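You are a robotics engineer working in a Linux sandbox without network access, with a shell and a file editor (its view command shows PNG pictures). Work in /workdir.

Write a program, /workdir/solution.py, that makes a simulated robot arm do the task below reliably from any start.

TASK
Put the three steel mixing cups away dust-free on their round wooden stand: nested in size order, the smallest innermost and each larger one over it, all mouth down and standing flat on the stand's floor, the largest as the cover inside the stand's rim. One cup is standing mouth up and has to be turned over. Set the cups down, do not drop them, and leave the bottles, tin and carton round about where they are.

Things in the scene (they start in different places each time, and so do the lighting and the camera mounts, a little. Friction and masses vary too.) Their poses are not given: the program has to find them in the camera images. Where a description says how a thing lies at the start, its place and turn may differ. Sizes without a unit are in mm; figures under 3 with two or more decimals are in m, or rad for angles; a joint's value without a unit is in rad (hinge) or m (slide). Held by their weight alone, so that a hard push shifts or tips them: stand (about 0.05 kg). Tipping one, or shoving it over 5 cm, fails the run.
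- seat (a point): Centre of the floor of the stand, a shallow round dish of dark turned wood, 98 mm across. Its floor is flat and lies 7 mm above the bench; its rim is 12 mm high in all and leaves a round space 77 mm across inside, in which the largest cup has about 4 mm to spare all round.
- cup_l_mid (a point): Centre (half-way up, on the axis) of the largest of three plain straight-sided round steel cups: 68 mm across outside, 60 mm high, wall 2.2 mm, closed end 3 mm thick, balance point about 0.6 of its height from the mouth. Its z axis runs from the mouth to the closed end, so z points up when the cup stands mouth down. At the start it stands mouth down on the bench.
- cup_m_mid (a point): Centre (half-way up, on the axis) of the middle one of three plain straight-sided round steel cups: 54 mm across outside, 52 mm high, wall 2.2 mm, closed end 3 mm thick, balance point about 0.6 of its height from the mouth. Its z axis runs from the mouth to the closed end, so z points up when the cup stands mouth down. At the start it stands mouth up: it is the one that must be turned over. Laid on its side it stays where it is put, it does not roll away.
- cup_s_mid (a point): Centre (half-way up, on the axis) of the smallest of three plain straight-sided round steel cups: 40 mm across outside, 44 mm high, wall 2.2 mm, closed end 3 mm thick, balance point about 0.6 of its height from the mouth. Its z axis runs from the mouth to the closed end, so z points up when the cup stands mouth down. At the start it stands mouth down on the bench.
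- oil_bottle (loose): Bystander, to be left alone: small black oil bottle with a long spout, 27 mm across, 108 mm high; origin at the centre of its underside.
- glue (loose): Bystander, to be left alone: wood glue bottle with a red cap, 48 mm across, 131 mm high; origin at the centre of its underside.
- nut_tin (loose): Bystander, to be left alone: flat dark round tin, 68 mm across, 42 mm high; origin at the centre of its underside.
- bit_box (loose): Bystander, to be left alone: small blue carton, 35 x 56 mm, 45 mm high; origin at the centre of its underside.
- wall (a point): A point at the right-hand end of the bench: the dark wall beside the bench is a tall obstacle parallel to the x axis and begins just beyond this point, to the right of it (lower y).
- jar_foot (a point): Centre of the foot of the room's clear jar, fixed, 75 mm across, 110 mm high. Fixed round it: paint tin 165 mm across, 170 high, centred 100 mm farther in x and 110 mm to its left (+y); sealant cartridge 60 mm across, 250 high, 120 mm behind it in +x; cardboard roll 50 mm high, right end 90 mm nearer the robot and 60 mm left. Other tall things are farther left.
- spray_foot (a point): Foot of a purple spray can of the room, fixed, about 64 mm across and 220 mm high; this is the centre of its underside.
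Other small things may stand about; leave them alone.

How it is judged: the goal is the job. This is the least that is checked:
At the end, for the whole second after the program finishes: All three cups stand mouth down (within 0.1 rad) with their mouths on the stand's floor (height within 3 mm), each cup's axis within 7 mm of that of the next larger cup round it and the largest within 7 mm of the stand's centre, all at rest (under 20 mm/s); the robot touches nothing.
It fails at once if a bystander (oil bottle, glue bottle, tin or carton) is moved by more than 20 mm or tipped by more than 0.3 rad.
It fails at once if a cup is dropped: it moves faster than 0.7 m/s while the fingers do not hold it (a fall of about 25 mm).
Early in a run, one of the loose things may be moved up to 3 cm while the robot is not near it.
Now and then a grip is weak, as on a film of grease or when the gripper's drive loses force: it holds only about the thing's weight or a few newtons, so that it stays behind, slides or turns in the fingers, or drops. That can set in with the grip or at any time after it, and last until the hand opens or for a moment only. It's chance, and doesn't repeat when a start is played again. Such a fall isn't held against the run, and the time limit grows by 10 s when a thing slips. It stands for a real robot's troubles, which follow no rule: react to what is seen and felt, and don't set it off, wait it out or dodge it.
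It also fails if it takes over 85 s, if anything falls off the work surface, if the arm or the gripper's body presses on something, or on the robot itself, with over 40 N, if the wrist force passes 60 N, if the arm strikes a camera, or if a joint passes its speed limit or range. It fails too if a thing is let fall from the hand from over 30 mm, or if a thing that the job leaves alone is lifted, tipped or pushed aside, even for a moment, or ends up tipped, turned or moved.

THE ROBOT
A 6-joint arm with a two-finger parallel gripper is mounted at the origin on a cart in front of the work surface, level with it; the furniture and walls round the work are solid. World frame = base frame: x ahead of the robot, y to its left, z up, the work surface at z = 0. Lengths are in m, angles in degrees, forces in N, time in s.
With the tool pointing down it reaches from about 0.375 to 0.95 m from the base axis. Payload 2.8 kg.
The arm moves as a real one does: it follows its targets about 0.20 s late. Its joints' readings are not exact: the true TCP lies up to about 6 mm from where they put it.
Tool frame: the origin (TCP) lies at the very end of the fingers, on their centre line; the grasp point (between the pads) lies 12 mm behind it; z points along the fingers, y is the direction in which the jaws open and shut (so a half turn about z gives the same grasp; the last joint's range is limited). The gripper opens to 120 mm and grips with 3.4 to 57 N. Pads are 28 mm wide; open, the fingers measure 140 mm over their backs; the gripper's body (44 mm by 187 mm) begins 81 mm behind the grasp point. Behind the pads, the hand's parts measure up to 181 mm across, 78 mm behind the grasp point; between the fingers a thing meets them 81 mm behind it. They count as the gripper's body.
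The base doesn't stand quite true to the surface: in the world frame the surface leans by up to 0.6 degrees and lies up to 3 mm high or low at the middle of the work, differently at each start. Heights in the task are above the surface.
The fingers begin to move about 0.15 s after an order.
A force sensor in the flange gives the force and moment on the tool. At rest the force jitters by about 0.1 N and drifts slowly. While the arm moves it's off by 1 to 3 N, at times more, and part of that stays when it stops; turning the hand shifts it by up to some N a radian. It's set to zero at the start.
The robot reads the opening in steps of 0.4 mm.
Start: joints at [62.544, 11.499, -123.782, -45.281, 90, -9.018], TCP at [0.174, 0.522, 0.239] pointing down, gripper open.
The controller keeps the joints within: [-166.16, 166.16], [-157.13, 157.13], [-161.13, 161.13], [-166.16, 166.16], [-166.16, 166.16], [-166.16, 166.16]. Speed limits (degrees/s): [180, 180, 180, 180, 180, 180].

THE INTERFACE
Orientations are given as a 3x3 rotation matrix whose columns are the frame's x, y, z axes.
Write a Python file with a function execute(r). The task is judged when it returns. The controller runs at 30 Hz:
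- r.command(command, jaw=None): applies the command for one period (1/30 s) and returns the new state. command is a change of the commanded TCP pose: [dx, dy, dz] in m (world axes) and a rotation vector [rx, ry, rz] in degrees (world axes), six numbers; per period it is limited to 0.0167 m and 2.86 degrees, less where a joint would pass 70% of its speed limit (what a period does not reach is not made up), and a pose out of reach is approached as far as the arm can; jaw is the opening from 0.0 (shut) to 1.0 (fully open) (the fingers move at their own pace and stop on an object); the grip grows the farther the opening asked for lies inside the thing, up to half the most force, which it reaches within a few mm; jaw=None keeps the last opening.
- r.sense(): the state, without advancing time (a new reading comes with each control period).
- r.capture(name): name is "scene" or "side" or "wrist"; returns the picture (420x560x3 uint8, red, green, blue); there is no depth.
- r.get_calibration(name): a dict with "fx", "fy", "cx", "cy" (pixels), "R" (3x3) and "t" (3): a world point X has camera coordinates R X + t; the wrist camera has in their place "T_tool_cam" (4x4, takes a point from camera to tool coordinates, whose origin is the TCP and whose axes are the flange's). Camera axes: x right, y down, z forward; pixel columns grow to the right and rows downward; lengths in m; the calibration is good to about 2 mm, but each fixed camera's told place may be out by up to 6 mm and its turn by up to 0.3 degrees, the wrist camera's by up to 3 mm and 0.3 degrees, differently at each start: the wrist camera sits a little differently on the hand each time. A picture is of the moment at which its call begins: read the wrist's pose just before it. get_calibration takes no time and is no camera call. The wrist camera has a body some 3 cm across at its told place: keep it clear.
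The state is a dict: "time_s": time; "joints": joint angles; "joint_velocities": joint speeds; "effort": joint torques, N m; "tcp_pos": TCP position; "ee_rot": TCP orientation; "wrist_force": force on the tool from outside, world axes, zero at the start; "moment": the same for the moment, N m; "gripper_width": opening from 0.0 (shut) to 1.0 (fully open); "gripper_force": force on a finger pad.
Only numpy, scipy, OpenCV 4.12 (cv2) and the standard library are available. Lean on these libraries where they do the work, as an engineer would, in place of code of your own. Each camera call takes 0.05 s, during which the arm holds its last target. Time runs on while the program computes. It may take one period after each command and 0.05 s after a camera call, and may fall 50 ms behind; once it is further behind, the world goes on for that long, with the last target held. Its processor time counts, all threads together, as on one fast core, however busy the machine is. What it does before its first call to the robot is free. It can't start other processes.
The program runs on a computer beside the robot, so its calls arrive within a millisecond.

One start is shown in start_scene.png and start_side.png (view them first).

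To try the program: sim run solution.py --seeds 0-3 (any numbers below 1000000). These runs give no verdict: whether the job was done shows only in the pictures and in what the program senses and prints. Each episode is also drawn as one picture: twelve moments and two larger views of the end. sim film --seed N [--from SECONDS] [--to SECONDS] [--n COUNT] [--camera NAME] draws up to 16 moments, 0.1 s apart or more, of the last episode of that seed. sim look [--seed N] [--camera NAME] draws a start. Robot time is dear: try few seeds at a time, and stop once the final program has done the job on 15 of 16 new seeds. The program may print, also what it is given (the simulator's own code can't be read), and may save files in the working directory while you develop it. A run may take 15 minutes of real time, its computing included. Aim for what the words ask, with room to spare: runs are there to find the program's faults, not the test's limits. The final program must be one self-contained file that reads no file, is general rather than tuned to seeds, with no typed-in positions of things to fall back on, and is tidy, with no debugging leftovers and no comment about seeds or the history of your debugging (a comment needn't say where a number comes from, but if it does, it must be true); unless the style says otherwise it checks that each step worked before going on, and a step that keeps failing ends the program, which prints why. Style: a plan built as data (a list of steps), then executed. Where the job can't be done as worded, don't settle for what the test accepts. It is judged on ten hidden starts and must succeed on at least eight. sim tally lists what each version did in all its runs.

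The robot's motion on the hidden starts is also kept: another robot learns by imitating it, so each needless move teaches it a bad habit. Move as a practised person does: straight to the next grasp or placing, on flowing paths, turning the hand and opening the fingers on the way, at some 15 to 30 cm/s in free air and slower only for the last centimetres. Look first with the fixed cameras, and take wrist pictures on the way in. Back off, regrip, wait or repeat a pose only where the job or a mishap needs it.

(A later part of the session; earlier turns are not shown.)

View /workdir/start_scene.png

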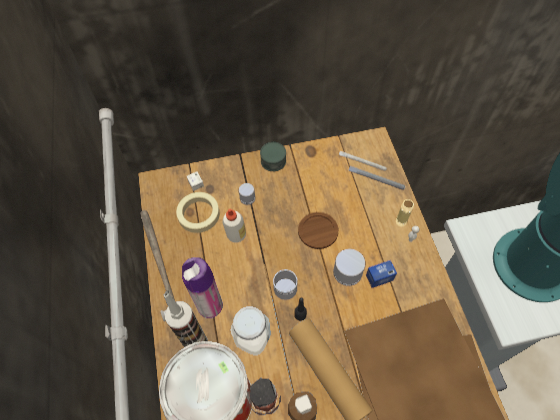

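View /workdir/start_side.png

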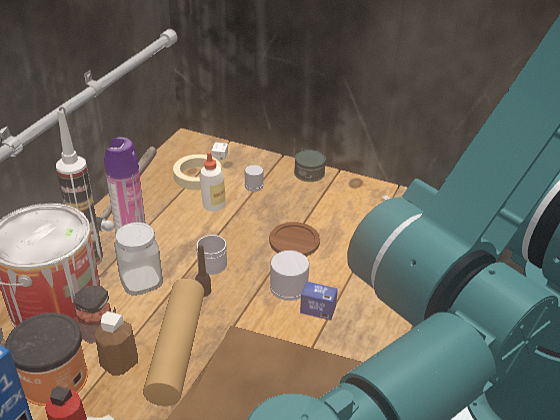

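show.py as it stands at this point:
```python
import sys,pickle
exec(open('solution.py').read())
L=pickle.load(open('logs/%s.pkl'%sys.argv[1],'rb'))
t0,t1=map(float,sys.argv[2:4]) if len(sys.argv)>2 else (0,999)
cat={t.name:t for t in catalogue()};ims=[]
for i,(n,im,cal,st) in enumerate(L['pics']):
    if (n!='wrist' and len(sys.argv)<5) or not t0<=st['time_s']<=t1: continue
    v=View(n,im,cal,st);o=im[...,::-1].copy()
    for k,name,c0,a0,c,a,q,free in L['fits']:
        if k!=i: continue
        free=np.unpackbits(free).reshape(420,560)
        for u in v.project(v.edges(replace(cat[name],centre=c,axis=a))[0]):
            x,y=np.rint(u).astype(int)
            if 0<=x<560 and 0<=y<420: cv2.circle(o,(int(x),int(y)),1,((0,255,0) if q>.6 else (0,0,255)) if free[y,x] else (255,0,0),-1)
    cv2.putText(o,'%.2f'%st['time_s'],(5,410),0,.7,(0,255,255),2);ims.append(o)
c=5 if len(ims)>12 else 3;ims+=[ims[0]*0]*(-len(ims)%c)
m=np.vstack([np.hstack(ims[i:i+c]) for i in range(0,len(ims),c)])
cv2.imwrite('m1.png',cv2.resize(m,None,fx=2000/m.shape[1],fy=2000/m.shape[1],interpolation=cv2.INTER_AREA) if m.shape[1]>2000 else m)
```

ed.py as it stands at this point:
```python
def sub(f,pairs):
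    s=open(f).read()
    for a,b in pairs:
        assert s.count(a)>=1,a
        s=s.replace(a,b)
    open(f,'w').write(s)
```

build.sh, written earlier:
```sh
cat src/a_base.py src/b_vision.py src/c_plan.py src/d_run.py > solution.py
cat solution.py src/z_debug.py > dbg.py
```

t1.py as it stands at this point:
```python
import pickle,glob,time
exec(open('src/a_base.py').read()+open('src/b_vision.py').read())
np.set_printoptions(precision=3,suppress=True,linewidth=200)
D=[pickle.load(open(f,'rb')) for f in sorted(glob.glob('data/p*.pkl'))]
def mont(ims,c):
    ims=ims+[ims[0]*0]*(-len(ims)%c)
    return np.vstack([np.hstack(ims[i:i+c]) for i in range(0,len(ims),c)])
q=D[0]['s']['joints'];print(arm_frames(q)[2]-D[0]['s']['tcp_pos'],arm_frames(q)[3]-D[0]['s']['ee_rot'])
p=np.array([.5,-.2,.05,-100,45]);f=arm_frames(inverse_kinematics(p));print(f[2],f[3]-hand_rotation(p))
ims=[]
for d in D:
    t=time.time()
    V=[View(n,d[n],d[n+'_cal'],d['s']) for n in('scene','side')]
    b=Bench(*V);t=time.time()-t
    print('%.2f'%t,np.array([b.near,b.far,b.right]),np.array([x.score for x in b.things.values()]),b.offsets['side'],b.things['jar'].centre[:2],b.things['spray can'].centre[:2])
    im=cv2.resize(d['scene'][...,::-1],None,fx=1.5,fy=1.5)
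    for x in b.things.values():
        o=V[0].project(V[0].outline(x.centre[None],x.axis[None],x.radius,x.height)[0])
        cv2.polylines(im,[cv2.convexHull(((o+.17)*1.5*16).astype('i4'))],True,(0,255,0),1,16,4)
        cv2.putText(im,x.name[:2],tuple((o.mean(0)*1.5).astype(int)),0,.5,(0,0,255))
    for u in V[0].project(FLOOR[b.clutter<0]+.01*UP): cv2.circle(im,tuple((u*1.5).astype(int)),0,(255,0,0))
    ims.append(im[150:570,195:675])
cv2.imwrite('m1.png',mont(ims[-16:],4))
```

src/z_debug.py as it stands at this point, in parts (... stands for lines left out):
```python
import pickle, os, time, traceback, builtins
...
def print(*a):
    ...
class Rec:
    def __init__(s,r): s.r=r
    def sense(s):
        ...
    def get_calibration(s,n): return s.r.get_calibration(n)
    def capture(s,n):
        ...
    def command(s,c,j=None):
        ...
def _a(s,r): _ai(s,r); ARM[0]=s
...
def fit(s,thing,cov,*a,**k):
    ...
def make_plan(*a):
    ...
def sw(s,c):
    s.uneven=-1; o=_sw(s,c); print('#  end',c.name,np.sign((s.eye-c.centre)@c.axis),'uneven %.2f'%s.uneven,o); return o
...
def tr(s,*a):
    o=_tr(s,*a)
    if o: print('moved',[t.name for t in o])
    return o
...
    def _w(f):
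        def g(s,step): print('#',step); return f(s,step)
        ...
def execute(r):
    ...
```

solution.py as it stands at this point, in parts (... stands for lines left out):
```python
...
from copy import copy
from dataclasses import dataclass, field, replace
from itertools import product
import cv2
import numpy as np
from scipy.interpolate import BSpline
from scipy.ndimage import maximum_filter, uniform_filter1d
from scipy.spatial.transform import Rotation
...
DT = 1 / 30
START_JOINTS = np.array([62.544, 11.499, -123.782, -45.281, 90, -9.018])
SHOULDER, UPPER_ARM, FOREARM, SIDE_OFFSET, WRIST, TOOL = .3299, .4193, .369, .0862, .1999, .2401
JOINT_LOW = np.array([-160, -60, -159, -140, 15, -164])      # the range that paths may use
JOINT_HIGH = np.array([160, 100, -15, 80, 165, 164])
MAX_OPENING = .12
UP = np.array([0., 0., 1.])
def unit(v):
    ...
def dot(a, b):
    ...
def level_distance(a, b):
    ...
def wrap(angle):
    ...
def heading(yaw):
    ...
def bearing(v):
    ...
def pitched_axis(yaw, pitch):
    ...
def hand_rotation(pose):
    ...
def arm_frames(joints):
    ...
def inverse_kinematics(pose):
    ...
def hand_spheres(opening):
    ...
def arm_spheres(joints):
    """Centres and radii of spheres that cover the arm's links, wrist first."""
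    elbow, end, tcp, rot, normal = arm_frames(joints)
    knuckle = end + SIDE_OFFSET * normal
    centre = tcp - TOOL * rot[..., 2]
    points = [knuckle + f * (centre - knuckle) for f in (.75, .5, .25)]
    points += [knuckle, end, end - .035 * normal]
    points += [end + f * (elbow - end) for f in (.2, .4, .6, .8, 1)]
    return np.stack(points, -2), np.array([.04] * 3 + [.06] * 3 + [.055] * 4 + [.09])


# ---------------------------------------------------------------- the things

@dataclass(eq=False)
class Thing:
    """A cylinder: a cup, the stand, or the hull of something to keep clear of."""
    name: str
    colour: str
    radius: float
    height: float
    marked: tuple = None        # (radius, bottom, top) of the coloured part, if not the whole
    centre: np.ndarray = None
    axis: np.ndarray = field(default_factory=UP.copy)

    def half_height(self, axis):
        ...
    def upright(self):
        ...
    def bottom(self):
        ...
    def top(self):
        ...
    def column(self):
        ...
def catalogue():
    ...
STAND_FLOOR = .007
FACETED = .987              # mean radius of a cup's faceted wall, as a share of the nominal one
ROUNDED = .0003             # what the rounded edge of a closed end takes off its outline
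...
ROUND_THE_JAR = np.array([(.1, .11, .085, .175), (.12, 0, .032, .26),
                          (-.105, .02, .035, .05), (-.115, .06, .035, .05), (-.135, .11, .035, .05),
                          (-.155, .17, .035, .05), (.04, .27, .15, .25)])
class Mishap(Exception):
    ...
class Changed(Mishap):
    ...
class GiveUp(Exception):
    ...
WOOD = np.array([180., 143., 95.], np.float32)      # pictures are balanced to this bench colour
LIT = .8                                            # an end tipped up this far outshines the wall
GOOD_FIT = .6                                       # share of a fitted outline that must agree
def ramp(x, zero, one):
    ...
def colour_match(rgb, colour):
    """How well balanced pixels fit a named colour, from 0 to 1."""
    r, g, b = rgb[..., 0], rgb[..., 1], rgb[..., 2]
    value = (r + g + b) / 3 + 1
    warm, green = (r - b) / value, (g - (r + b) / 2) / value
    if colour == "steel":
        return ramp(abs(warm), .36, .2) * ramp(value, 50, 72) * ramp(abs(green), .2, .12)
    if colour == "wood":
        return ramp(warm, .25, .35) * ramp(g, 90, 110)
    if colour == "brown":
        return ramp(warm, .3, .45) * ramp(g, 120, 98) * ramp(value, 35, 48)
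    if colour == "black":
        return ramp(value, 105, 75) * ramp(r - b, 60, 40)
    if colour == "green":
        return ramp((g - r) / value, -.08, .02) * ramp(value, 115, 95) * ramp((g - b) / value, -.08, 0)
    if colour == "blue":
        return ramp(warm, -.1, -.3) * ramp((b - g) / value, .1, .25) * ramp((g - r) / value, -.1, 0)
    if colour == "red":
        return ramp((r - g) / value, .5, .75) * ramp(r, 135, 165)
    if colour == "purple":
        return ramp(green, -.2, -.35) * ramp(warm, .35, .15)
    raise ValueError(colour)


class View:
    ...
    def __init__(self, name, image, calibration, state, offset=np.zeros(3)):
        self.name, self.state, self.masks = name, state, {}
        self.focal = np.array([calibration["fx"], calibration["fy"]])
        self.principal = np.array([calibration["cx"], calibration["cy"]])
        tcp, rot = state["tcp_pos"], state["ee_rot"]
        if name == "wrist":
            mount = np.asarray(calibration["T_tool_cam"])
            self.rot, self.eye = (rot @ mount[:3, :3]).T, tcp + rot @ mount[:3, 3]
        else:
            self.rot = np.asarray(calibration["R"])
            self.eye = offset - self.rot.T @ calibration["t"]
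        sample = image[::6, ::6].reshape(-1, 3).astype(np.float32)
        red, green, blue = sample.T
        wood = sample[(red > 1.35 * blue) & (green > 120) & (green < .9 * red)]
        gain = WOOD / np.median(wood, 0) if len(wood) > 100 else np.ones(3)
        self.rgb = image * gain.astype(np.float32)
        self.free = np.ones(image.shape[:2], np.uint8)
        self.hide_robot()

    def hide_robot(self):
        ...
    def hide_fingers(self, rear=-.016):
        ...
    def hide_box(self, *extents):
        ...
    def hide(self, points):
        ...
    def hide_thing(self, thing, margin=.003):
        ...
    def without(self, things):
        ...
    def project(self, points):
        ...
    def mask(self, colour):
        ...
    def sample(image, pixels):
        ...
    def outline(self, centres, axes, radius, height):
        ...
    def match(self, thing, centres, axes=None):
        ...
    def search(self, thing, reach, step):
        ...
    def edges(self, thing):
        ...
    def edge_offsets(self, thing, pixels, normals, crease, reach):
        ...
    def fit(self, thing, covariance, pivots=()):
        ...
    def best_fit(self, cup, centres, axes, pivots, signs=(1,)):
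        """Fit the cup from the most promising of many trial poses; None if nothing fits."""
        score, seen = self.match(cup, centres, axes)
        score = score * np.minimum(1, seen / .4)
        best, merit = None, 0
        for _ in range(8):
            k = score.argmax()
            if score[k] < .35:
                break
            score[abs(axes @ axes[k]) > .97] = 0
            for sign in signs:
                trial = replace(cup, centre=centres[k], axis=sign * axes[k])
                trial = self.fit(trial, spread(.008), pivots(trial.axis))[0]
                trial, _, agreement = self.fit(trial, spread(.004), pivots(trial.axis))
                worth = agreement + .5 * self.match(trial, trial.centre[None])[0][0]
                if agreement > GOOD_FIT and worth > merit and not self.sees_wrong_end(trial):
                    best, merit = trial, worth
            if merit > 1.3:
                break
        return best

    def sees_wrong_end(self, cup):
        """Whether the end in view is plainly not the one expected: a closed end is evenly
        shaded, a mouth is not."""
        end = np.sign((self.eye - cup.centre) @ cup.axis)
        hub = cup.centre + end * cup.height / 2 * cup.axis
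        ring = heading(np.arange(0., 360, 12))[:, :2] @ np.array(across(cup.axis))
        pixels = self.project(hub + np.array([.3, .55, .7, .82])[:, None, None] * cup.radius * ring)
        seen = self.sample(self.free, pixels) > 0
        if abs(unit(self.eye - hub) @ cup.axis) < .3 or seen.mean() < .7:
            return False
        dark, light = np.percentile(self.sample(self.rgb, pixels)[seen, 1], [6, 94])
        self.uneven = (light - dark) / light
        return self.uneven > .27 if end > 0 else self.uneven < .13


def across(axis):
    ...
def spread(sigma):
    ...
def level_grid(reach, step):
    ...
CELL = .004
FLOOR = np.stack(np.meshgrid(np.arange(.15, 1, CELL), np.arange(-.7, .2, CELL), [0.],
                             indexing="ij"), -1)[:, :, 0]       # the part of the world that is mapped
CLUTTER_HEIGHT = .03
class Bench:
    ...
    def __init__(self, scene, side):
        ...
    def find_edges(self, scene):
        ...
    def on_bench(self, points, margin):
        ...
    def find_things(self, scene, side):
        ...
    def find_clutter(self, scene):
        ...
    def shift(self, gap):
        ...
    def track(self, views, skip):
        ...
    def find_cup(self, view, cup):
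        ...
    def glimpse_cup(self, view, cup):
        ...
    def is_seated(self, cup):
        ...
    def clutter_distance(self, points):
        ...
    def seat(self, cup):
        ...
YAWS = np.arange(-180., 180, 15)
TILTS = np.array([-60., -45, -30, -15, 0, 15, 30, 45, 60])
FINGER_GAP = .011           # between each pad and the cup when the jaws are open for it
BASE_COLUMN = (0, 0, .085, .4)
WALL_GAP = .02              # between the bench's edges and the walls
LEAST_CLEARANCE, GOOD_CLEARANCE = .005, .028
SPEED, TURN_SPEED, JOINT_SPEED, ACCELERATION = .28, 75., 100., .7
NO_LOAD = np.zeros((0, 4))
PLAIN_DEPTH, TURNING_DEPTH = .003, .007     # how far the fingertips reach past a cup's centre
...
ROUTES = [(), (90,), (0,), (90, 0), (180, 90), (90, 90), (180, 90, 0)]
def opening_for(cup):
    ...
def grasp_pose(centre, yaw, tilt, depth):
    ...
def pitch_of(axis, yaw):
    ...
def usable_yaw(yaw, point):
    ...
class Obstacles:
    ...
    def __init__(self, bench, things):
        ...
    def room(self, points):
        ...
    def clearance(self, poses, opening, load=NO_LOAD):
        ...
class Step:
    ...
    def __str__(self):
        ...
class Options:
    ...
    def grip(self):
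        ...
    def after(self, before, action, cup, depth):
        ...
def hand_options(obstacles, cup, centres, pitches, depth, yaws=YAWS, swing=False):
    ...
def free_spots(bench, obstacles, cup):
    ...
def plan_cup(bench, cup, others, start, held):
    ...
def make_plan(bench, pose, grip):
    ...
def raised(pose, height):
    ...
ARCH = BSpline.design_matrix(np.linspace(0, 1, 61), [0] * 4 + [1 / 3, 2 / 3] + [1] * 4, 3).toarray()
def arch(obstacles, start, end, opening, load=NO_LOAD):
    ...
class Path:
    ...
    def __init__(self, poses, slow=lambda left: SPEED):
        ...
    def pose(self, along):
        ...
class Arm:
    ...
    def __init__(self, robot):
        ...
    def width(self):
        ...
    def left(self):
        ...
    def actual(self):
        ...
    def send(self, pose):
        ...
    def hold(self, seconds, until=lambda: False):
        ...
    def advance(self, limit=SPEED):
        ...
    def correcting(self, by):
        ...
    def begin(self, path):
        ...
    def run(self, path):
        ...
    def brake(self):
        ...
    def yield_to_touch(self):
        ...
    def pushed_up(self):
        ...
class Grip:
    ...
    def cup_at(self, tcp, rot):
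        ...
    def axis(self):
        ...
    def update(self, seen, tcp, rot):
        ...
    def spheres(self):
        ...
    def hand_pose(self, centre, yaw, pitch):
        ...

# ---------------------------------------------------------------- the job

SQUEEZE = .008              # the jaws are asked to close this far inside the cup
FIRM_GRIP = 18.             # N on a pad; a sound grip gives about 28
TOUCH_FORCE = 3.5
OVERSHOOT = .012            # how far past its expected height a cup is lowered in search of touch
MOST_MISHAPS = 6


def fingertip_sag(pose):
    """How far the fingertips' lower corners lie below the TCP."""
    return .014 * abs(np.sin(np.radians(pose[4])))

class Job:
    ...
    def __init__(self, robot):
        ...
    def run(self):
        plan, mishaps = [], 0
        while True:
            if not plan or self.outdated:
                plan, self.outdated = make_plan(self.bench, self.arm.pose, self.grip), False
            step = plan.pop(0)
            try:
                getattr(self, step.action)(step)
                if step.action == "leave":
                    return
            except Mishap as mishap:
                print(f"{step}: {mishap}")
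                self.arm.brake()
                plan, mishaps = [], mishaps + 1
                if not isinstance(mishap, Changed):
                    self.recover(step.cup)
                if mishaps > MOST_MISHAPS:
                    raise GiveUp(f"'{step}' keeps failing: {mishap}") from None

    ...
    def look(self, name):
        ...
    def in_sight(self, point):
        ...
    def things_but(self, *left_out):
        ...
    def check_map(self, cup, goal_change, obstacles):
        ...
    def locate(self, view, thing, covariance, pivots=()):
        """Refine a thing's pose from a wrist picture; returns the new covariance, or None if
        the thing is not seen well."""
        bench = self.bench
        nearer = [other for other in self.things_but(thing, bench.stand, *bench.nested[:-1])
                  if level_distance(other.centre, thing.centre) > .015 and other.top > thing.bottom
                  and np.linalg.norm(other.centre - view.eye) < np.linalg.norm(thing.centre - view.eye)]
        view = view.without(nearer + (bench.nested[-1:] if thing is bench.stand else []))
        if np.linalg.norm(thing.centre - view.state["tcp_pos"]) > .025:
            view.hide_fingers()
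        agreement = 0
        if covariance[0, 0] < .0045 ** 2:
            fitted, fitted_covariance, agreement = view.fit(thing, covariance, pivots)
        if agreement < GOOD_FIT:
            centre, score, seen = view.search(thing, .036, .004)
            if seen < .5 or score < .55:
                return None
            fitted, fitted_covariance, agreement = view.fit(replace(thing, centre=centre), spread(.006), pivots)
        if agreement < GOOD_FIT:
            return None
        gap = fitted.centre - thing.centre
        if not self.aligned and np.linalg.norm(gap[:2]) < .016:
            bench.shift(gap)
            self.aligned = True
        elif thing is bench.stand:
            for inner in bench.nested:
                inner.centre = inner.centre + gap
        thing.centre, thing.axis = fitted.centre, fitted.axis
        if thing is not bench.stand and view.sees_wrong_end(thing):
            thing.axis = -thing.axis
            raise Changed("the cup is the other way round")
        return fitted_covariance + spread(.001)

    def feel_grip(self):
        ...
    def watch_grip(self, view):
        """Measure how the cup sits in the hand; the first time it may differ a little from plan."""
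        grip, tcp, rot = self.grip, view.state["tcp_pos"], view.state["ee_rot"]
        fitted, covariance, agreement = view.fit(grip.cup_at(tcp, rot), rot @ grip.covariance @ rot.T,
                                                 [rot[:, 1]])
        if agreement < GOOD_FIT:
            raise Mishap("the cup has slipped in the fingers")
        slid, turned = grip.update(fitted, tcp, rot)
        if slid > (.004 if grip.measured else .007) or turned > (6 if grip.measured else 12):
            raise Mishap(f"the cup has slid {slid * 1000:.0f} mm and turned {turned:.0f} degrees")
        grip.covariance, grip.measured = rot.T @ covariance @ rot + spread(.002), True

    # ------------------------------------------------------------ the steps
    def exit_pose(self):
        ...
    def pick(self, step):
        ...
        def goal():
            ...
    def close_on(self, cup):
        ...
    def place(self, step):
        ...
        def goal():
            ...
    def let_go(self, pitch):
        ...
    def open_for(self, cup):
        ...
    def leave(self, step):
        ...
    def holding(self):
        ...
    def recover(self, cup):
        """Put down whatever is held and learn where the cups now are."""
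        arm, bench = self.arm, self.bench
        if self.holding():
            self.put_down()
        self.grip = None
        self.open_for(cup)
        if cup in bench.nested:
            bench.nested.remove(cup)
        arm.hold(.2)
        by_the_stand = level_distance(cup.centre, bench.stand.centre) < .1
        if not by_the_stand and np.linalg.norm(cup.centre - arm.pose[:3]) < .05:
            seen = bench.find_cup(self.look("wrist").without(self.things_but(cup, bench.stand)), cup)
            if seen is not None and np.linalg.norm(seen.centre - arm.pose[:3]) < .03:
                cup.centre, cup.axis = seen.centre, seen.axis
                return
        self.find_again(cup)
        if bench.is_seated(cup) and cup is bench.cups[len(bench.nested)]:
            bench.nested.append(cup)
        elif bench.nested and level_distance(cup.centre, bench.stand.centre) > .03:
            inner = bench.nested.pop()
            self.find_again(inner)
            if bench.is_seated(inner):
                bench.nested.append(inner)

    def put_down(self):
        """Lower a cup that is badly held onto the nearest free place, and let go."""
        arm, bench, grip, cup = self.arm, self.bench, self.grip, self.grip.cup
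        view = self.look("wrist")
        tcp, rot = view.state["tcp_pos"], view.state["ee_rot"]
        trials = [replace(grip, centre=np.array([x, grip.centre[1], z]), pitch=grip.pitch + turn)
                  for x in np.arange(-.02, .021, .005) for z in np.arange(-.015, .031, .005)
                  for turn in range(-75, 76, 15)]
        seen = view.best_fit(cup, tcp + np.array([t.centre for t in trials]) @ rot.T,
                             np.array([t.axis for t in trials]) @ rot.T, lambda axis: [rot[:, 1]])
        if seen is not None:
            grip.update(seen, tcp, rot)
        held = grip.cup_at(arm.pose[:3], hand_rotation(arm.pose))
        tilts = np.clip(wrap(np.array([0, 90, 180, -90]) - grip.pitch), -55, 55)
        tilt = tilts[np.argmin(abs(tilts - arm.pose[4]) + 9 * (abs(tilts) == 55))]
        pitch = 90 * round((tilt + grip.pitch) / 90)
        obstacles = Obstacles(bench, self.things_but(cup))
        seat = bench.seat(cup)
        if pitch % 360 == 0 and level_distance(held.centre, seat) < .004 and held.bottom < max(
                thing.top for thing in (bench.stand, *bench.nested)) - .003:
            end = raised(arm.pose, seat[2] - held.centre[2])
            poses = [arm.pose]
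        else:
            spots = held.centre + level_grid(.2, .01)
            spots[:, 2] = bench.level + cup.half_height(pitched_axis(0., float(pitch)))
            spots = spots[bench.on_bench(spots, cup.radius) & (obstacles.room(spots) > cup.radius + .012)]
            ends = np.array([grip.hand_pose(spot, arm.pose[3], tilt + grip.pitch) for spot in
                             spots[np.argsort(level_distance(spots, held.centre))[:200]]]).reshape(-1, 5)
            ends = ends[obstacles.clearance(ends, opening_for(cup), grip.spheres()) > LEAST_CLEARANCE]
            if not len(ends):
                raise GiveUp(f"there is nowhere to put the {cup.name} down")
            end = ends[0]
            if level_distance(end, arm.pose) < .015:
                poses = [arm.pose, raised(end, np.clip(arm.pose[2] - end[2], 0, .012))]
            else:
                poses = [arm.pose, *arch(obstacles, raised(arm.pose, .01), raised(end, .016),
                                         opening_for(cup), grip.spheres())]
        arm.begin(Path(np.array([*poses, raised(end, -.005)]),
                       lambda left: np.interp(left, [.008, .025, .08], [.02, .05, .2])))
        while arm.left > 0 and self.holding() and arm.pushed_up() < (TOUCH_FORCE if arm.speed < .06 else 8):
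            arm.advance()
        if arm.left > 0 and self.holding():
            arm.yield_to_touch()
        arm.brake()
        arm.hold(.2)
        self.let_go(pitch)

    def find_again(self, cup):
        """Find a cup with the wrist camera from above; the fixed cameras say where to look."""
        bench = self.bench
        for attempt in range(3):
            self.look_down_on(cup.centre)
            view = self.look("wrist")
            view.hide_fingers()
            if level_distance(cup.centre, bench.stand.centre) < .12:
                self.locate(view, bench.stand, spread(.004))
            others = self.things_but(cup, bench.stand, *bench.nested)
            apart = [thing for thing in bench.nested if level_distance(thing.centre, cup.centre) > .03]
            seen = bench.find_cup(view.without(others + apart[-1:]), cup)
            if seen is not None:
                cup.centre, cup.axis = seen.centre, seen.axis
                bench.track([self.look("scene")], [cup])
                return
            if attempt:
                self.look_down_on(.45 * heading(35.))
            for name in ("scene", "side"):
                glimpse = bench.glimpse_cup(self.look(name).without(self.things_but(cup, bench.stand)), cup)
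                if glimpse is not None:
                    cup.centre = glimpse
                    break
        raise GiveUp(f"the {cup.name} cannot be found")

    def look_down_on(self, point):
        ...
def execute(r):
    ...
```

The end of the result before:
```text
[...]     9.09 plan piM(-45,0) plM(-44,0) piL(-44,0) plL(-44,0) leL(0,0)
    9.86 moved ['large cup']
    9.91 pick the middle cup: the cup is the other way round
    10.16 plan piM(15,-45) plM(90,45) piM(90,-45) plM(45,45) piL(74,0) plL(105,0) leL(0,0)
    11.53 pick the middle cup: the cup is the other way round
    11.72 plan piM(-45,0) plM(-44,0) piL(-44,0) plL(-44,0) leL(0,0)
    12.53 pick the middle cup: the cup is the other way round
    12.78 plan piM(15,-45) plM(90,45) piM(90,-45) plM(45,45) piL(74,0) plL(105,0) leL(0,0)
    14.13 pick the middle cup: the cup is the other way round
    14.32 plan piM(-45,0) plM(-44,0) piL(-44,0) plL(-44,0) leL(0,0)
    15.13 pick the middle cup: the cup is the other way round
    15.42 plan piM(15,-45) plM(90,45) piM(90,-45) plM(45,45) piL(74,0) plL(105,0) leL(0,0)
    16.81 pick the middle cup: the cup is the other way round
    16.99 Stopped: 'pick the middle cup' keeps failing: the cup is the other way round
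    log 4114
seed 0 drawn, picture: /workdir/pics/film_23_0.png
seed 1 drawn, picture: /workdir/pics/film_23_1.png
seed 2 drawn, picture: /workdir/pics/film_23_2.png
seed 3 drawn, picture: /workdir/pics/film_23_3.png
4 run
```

```bash
cd /workdir; cat logs/7450.txt | head -40; python3 show.py 7450 0 99 all; cp m1.png m2.png; grep -v plan logs/4114.txt | sed -n 12,30p;  python3 show.py 4114 8 13; cp m1.png m3.png; awk '$1>7.5' logs/1598.txt | cut -c1-130| awk '!($2=="#" && $3=="fit" && $NF<0.6)' ; python3 show.py 1598 7.5 99 all
```

View /workdir/m2.png

View /workdir/m3.png

View /workdir/m1.png

```text
0.05 plan piS(-90,0) plS(-105,0) piM(-120,45) plM(-135,-45) piM(-135,45) plM(-135,-45) piL(-165,0) plL(-150,0) leL(0,0)
0.05 # pick the small cup
4.08 moved ['stand']
4.89 pick the small cup: the cup is not where it was expected
5.28 #  fit small cup [ 0.6034 -0.3146  0.0337] d [ 1.3 -0.5  4. ] da 5.5 sd [2.4 0.4 3.7] q 0.38
5.28 #  fit small cup [ 0.6033 -0.3146  0.0338] d [-0.  -0.   0.1] da 2.0 sd [2.1 0.6 3.2] q 0.35
5.28 #  fit small cup [ 0.604  -0.314   0.0328] d [2.  0.1 3.1] da 11.9 sd [2.2 0.8 3.4] q 0.33
5.28 #  fit small cup [ 0.6035 -0.3134  0.0336] d [-0.5  0.6  0.8] da 7.5 sd [1.7 0.7 2.7] q 0.35
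14.36 Stopped: the small cup cannot be found
5.69 #  fit small cup [ 0.517  -0.1046  0.0595] d [ 0. -0.  0.] da 0.0 sd [0.2 0.1 0.5] q 1.00
5.69 #  fit stand [ 0.5868 -0.1482  0.0014] d [-0.3  1.3  0.8] da 0.0 sd [0.1 0.1 0.4] q 0.98
6.28 #  fit small cup [ 0.5826 -0.147   0.054 ] d [ 0. -0.  0.] da 0.0 sd [0.2 0.2 0.5] q 1.00
6.28 #  fit stand [ 0.5864 -0.148   0.0018] d [-0.4  0.2  0.4] da 0.0 sd [0.2 0.2 0.8] q 0.94
7.29 high -0.002924690911343463 [ 0.0004 -0.     -0.0029  0.0117  0.0937]
7.53 # pick the middle cup
8.81 #  fit middle cup [ 0.492  -0.3832  0.0186] d [2.1 1.5 0.3] da 0.0 sd [0.7 0.7 0.9] q 0.99
8.81 #  end middle cup -1.0 uneven 0.07 True
8.81 pick the middle cup: the cup is the other way round
9.09 # pick the middle cup
9.86 moved ['large cup']
9.91 #  fit middle cup [ 0.4961 -0.3805  0.0233] d [ 4.2 -1.4  4.8] da 0.0 sd [0.5 0.1 0.7] q 0.81
9.91 #  end middle cup 1.0 uneven 0.61 True
9.91 pick the middle cup: the cup is the other way round
10.16 # pick the middle cup
10.87 #  fit middle cup [ 0.495  -0.3804  0.0211] d [-1.1  0.1 -2.2] da 0.0 sd [0.3 0.1 0.6] q 0.99
10.87 #  end middle cup -1.0 uneven 0.61 False
11.18 #  fit middle cup [ 0.4955 -0.3803  0.0209] d [ 0.5  0.1 -0.2] da 0.0 sd [0.3 0.1 0.5] q 0.90
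11.18 #  end middle cup -1.0 uneven 0.58 False
8.01 place the small cup on the stand: the grip has gone weak
8.04 #  fit small cup [ 0.6243 -0.202   0.0235] d [-1.1  0.3 -4.5] da 0.0 sd [0.2 0.2 0.5] q 0.94
8.04 #  fit small cup [ 0.6243 -0.202   0.0235] d [-0.  0. -0.] da 0.0 sd [0.2 0.2 0.5] q 0.94
8.04 #  end small cup 1.0 uneven 0.02 False
10.16 #  fit stand [ 0.6244 -0.2027 -0.0001] d [-0.  -0.6 -0.2] da 0.0 sd [0.2 0.2 0.6] q 0.98
10.16 #  fit small cup [ 0.6254 -0.2035  0.0219] d [ 0.5 -1.3 -1.3] da 0.5 sd [0.2 0.2 1.3] q 1.00
10.16 #  fit small cup [ 0.6254 -0.2035  0.022 ] d [ 0.  -0.   0.1] da 0.1 sd [0.2 0.2 1.3] q 1.00
10.16 #  end small cup 1.0 uneven 0.03 False
10.16 #  fit small cup [ 0.6254 -0.2035  0.0187] d [ 0.6 -1.3 -4.5] da 1.1 sd [0.2 0.2 1.3] q 1.00
10.16 #  fit small cup [ 0.6254 -0.2035  0.0188] d [ 0.  -0.   0.1] da 0.1 sd [0.2 0.2 1.3] q 1.00
10.21 plan piM(-120,45) plM(-150,-45) piM(-150,45) plM(-105,-45) piL(-44,0) plL(-29,0) leL(0,0)
10.21 # pick the middle cup
12.16 #  fit middle cup [ 0.5061 -0.3656  0.023 ] d [ 0.4 -0.2  2.3] da 0.0 sd [0.1 0.2 0.8] q 1.00
12.16 #  end middle cup -1.0 uneven 0.50 False
12.47 #  fit middle cup [ 0.5067 -0.3655  0.0228] d [ 0.6  0.1 -0.2] da 0.0 sd [0.1 0.2 0.7] q 1.00
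12.47 #  end middle cup -1.0 uneven 0.51 False
12.79 #  fit middle cup [ 0.5075 -0.3654  0.0222] d [ 0.8  0.1 -0.6] da 0.0 sd [0.1 0.2 0.6] q 1.00
12.79 #  end middle cup -1.0 uneven 0.48 False
13.91 # place the middle cup on the bench
14.04 place the middle cup on the bench: the grip has gone weak
14.11 #  fit middle cup [ 0.5076 -0.3647  0.0216] d [0.8 1.7 7.4] da 0.1 sd [0.1 0.2 0.4] q 1.00
14.11 #  fit middle cup [ 0.5076 -0.3647  0.0216] d [0. 0. 0.] da 0.0 sd [0.1 0.2 0.4] q 1.00
14.11 #  end middle cup -1.0 uneven 0.57 False
26.29 Stopped: the middle cup cannot be found
```

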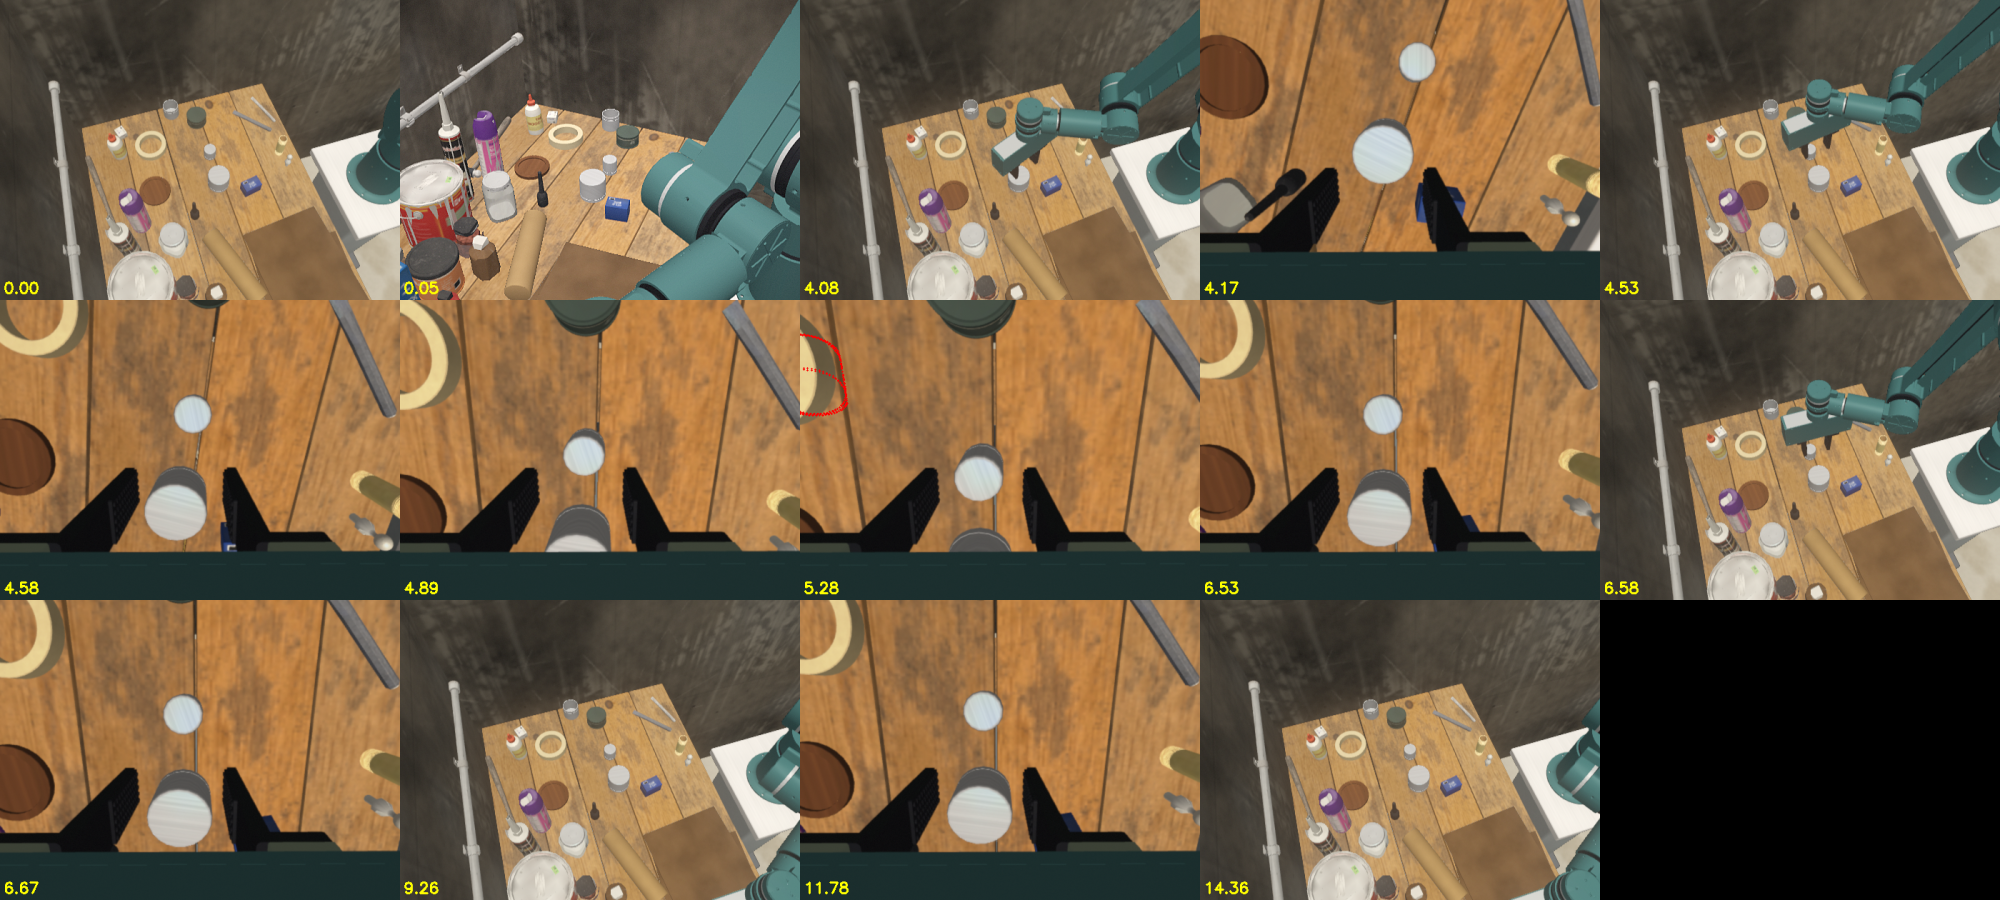

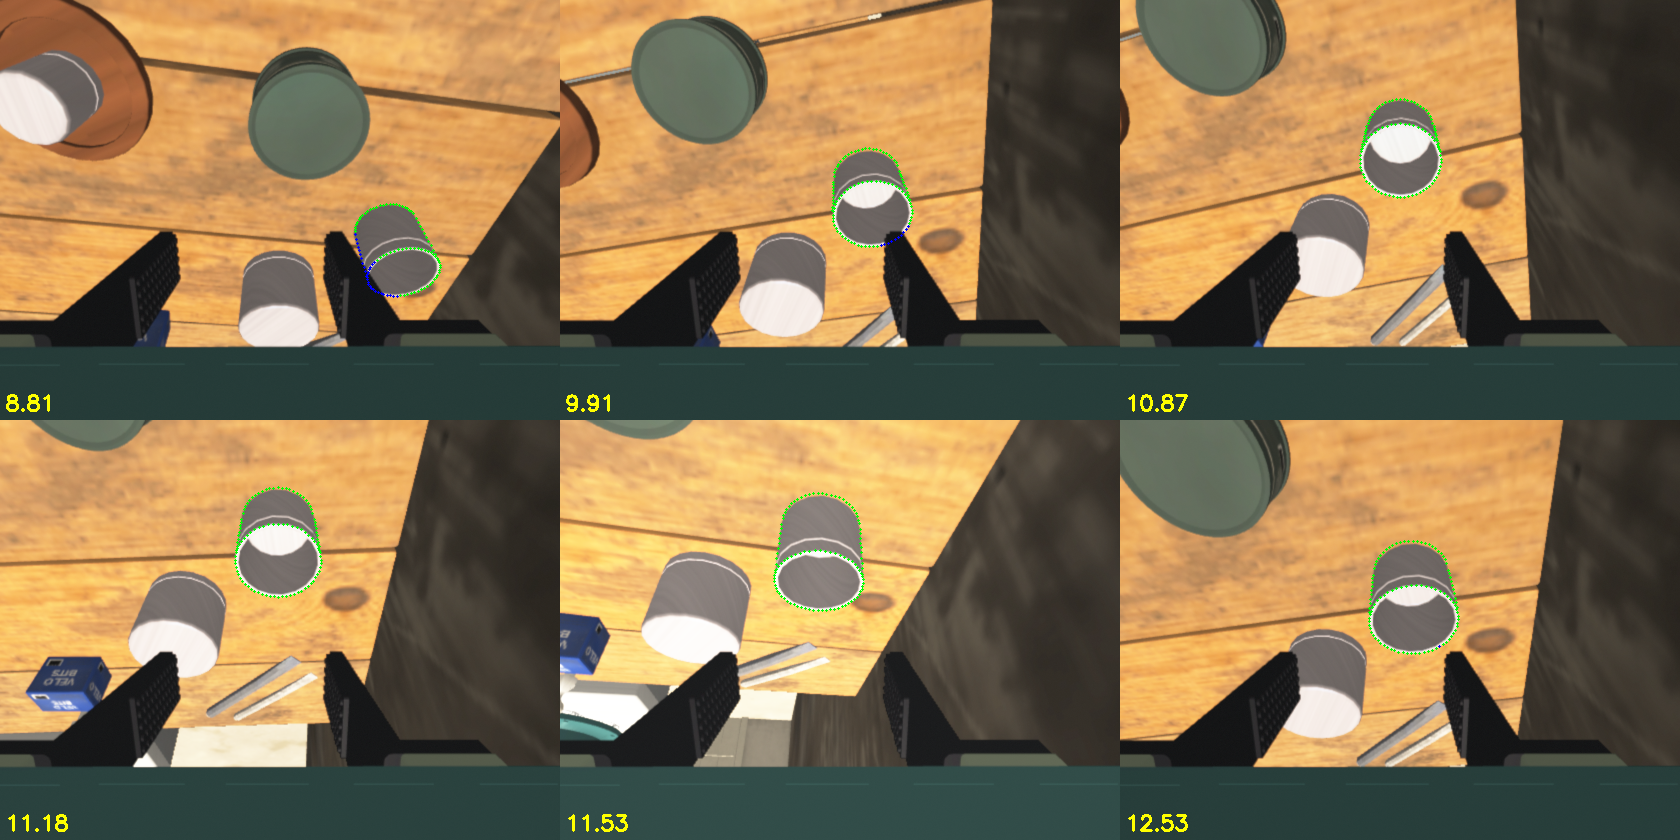

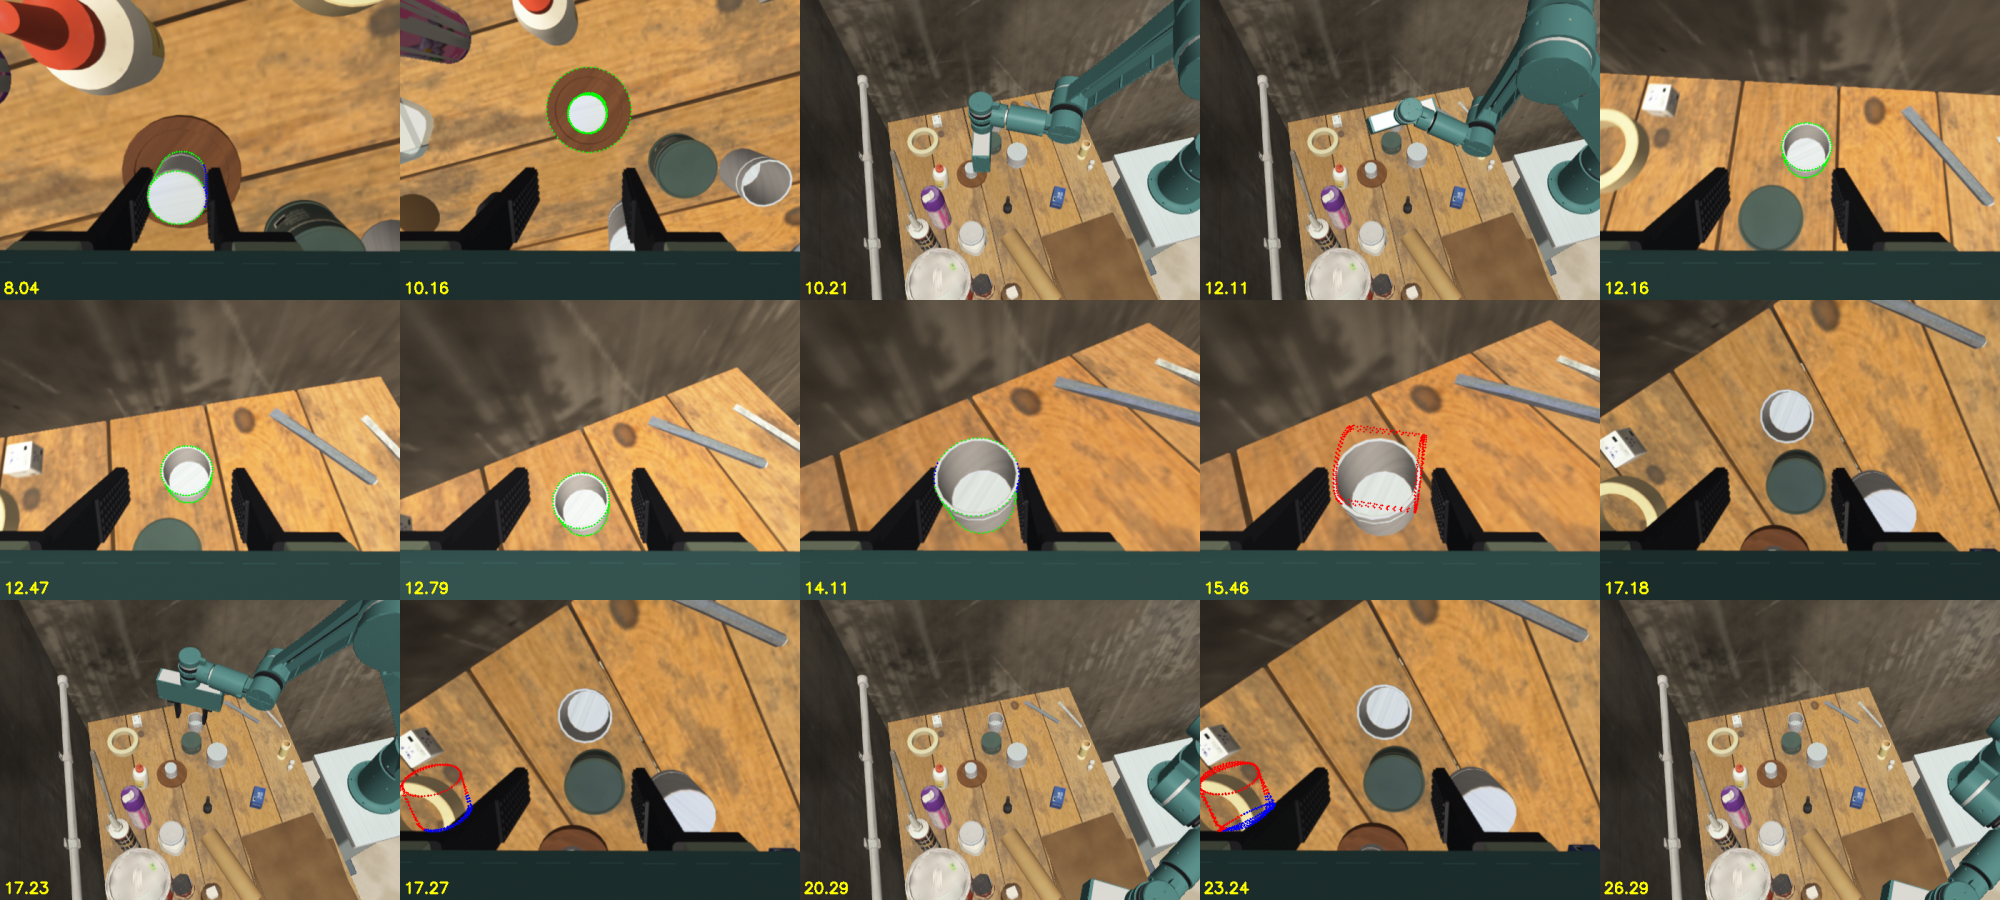

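```bash
cd /workdir; python3 - <<'E'
from ed import sub
sub('src/b_vision.py',[
("""        self.rgb = image * gain""","""        if name == "wrist":         # its colours are more saturated: balance mainly the brightness
            gain = gain[1] * (gain / gain[1]) ** .25
        self.rgb = image * gain"""),
("ramp(abs(warm), .36, .2) * ramp(value, 50, 72)","ramp(warm, .36, .2) * ramp(warm, -.5, -.33) * ramp(value, 42, 62)"),
("""    def sees_wrong_end(self, cup):
        \"\"\"Whether the end in view is plainly not the one expected: a closed end is evenly
        shaded, a mouth is not.\"\"\"""","""    def end_check(self, cup):
        \"\"\"1 if the end in view is plainly the one expected, -1 if plainly not, else 0.  A mouth
        is unevenly shaded; a closed end is even, and bright if it faces up.\"\"\""""),
("""            return False
        dark, light""","""            return 0
        dark, light"""),
("""        self.uneven = (light - dark) / light
        return self.uneven > .27 if end > 0 else self.uneven < .13
""","""        self.uneven = (light - dark) / light, dark
        if dark < .73 * light:
            return -end
        if abs(cup.axis[2]) > LIT and light < WOOD[1]:
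            return -end
        return end if dark > .88 * light and (abs(cup.axis[2]) < LIT or dark > 1.2 * WOOD[1]) else 0
"""),
("""                if agreement > GOOD_FIT and worth > merit and not self.sees_wrong_end(trial):
                    best, merit = trial, worth""","""                if agreement > GOOD_FIT and worth > merit and self.end_check(trial) >= 0:
                    best, merit = trial, worth"""),
])
sub('src/a_base.py',[("    axis: np.ndarray = field(default_factory=UP.copy)\n","    axis: np.ndarray = field(default_factory=UP.copy)\n    doubtful: bool = False      # after a fall: which end is the mouth has yet to be confirmed\n")])
sub('src/d_run.py',[
("""        if thing is not bench.stand and view.sees_wrong_end(thing):
            thing.axis = -thing.axis
            raise Changed("the cup is the other way round")
        return fitted_covariance + spread(.001)
""","""        self.confirm_mouth(view, thing)
        return fitted_covariance + spread(.001)

    def confirm_mouth(self, view, cup):
        verdict = view.end_check(cup) if cup.doubtful else 0
        if verdict:
            cup.doubtful = False
        if verdict < 0:
            cup.axis = -cup.axis
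            if self.grip:
                self.grip.pitch = wrap(self.grip.pitch + 180)
            raise Changed("the cup is the other way round")
"""),
("""spread(.002), True
""","""spread(.002), True
        self.confirm_mouth(view, grip.cup)
"""),
("""        plan, mishaps = [], 0
""","""        plan, mishaps = [], Counter()
"""),
("plan, mishaps = [], mishaps + 1","plan = []\n                mishaps[str(step)] += 1"),("if mishaps > MOST_MISHAPS","if mishaps[str(step)] > MOST_MISHAPS"),("MOST_MISHAPS = 6","MOST_MISHAPS = 5            # in any one step"),
("""        by_the_stand = level_distance(cup.centre, bench.stand.centre) < .1
        if not by_the_stand and np.linalg.norm(cup.centre - arm.pose[:3]) < .05:
            seen = bench.find_cup(self.look("wrist").without(self.things_but(cup, bench.stand)), cup)
            if seen is not None and np.linalg.norm(seen.centre - arm.pose[:3]) < .03:
                cup.centre, cup.axis = seen.centre, seen.axis
                return
        self.find_again(cup)
        if bench.is_seated(cup) and cup is bench.cups[len(bench.nested)]:
            bench.nested.append(cup)
        elif bench.nested and level_distance(cup.centre, bench.stand.centre) > .03:
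            inner = bench.nested.pop()
""","""        in_place = self.is_between_fingers(cup)
        if not in_place:
            self.find_again(cup)
        if bench.is_seated(cup) and cup is bench.cups[len(bench.nested)]:
            bench.nested.append(cup)
        elif bench.nested and not in_place and .03 < level_distance(cup.centre, bench.stand.centre) < .14:
            inner = bench.nested.pop()      # the fall may have knocked it
"""),
("""    def put_down(self):""","""    def is_between_fingers(self, cup):
        \"\"\"Whether the cup rests where it was let go; if so its pose is refreshed.\"\"\"
        if np.linalg.norm(cup.centre - self.arm.pose[:3]) > .04:
            return False
        view = self.look("wrist")
        seen, _, agreement = view.fit(cup, spread(.006), across(cup.axis))
        if agreement < .75 or seen.bottom > self.bench.level + .02:
            return False
        cup.centre, cup.axis = seen.centre, seen.axis
        return True

    def put_down(self):"""),
("""                cup.centre, cup.axis = seen.centre, seen.axis
                bench.track""","""                cup.centre, cup.axis, cup.doubtful = seen.centre, seen.axis, view.end_check(seen) == 0
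                bench.track"""),
])
sub('src/a_base.py',[("from copy","from collections import Counter\nfrom copy")])
sub('src/z_debug.py',[("sees_wrong_end","end_check"),("s.uneven=-1","s.uneven=(-1,0)"),("'uneven %.2f'%s.uneven","'uneven %.2f dark %.0f'%s.uneven"),
("""    o=_tr(s,*a)
    if o: print('moved',[t.name for t in o])""","""    old={t:t.centre.copy() for t in s.things.values()};o=_tr(s,*a)
    if o: print('moved',[(t.name,((t.centre-old[t])*1e3).round()) for t in o])""")])
E
sh build.sh; cat > mk.py <<'E'
import sys,pickle,glob
exec(open('solution.py').read())
ims=[]
for f in sorted(glob.glob('logs/*.pkl'))[:8]:
    P=[p for p in pickle.load(open(f,'rb'))['pics'] if p[0]=='wrist']
    for p in [P[i*len(P)//3] for i in range(3)]:
        v=View(*p);ims+=[np.clip(v.rgb[...,::-1],0,255).astype('u1'),(np.stack([v.mask('steel'),v.mask('steel'),np.maximum(v.mask('steel'),v.mask('brown'))],-1)*255).astype('u1')]
m=np.vstack([np.hstack(ims[i:i+6]) for i in range(0,len(ims),6)]);cv2.imwrite('m1.png',cv2.resize(m,None,fx=.6,fy=.6,interpolation=cv2.INTER_AREA))
E
python3 mk.py
```

View /workdir/m1.png

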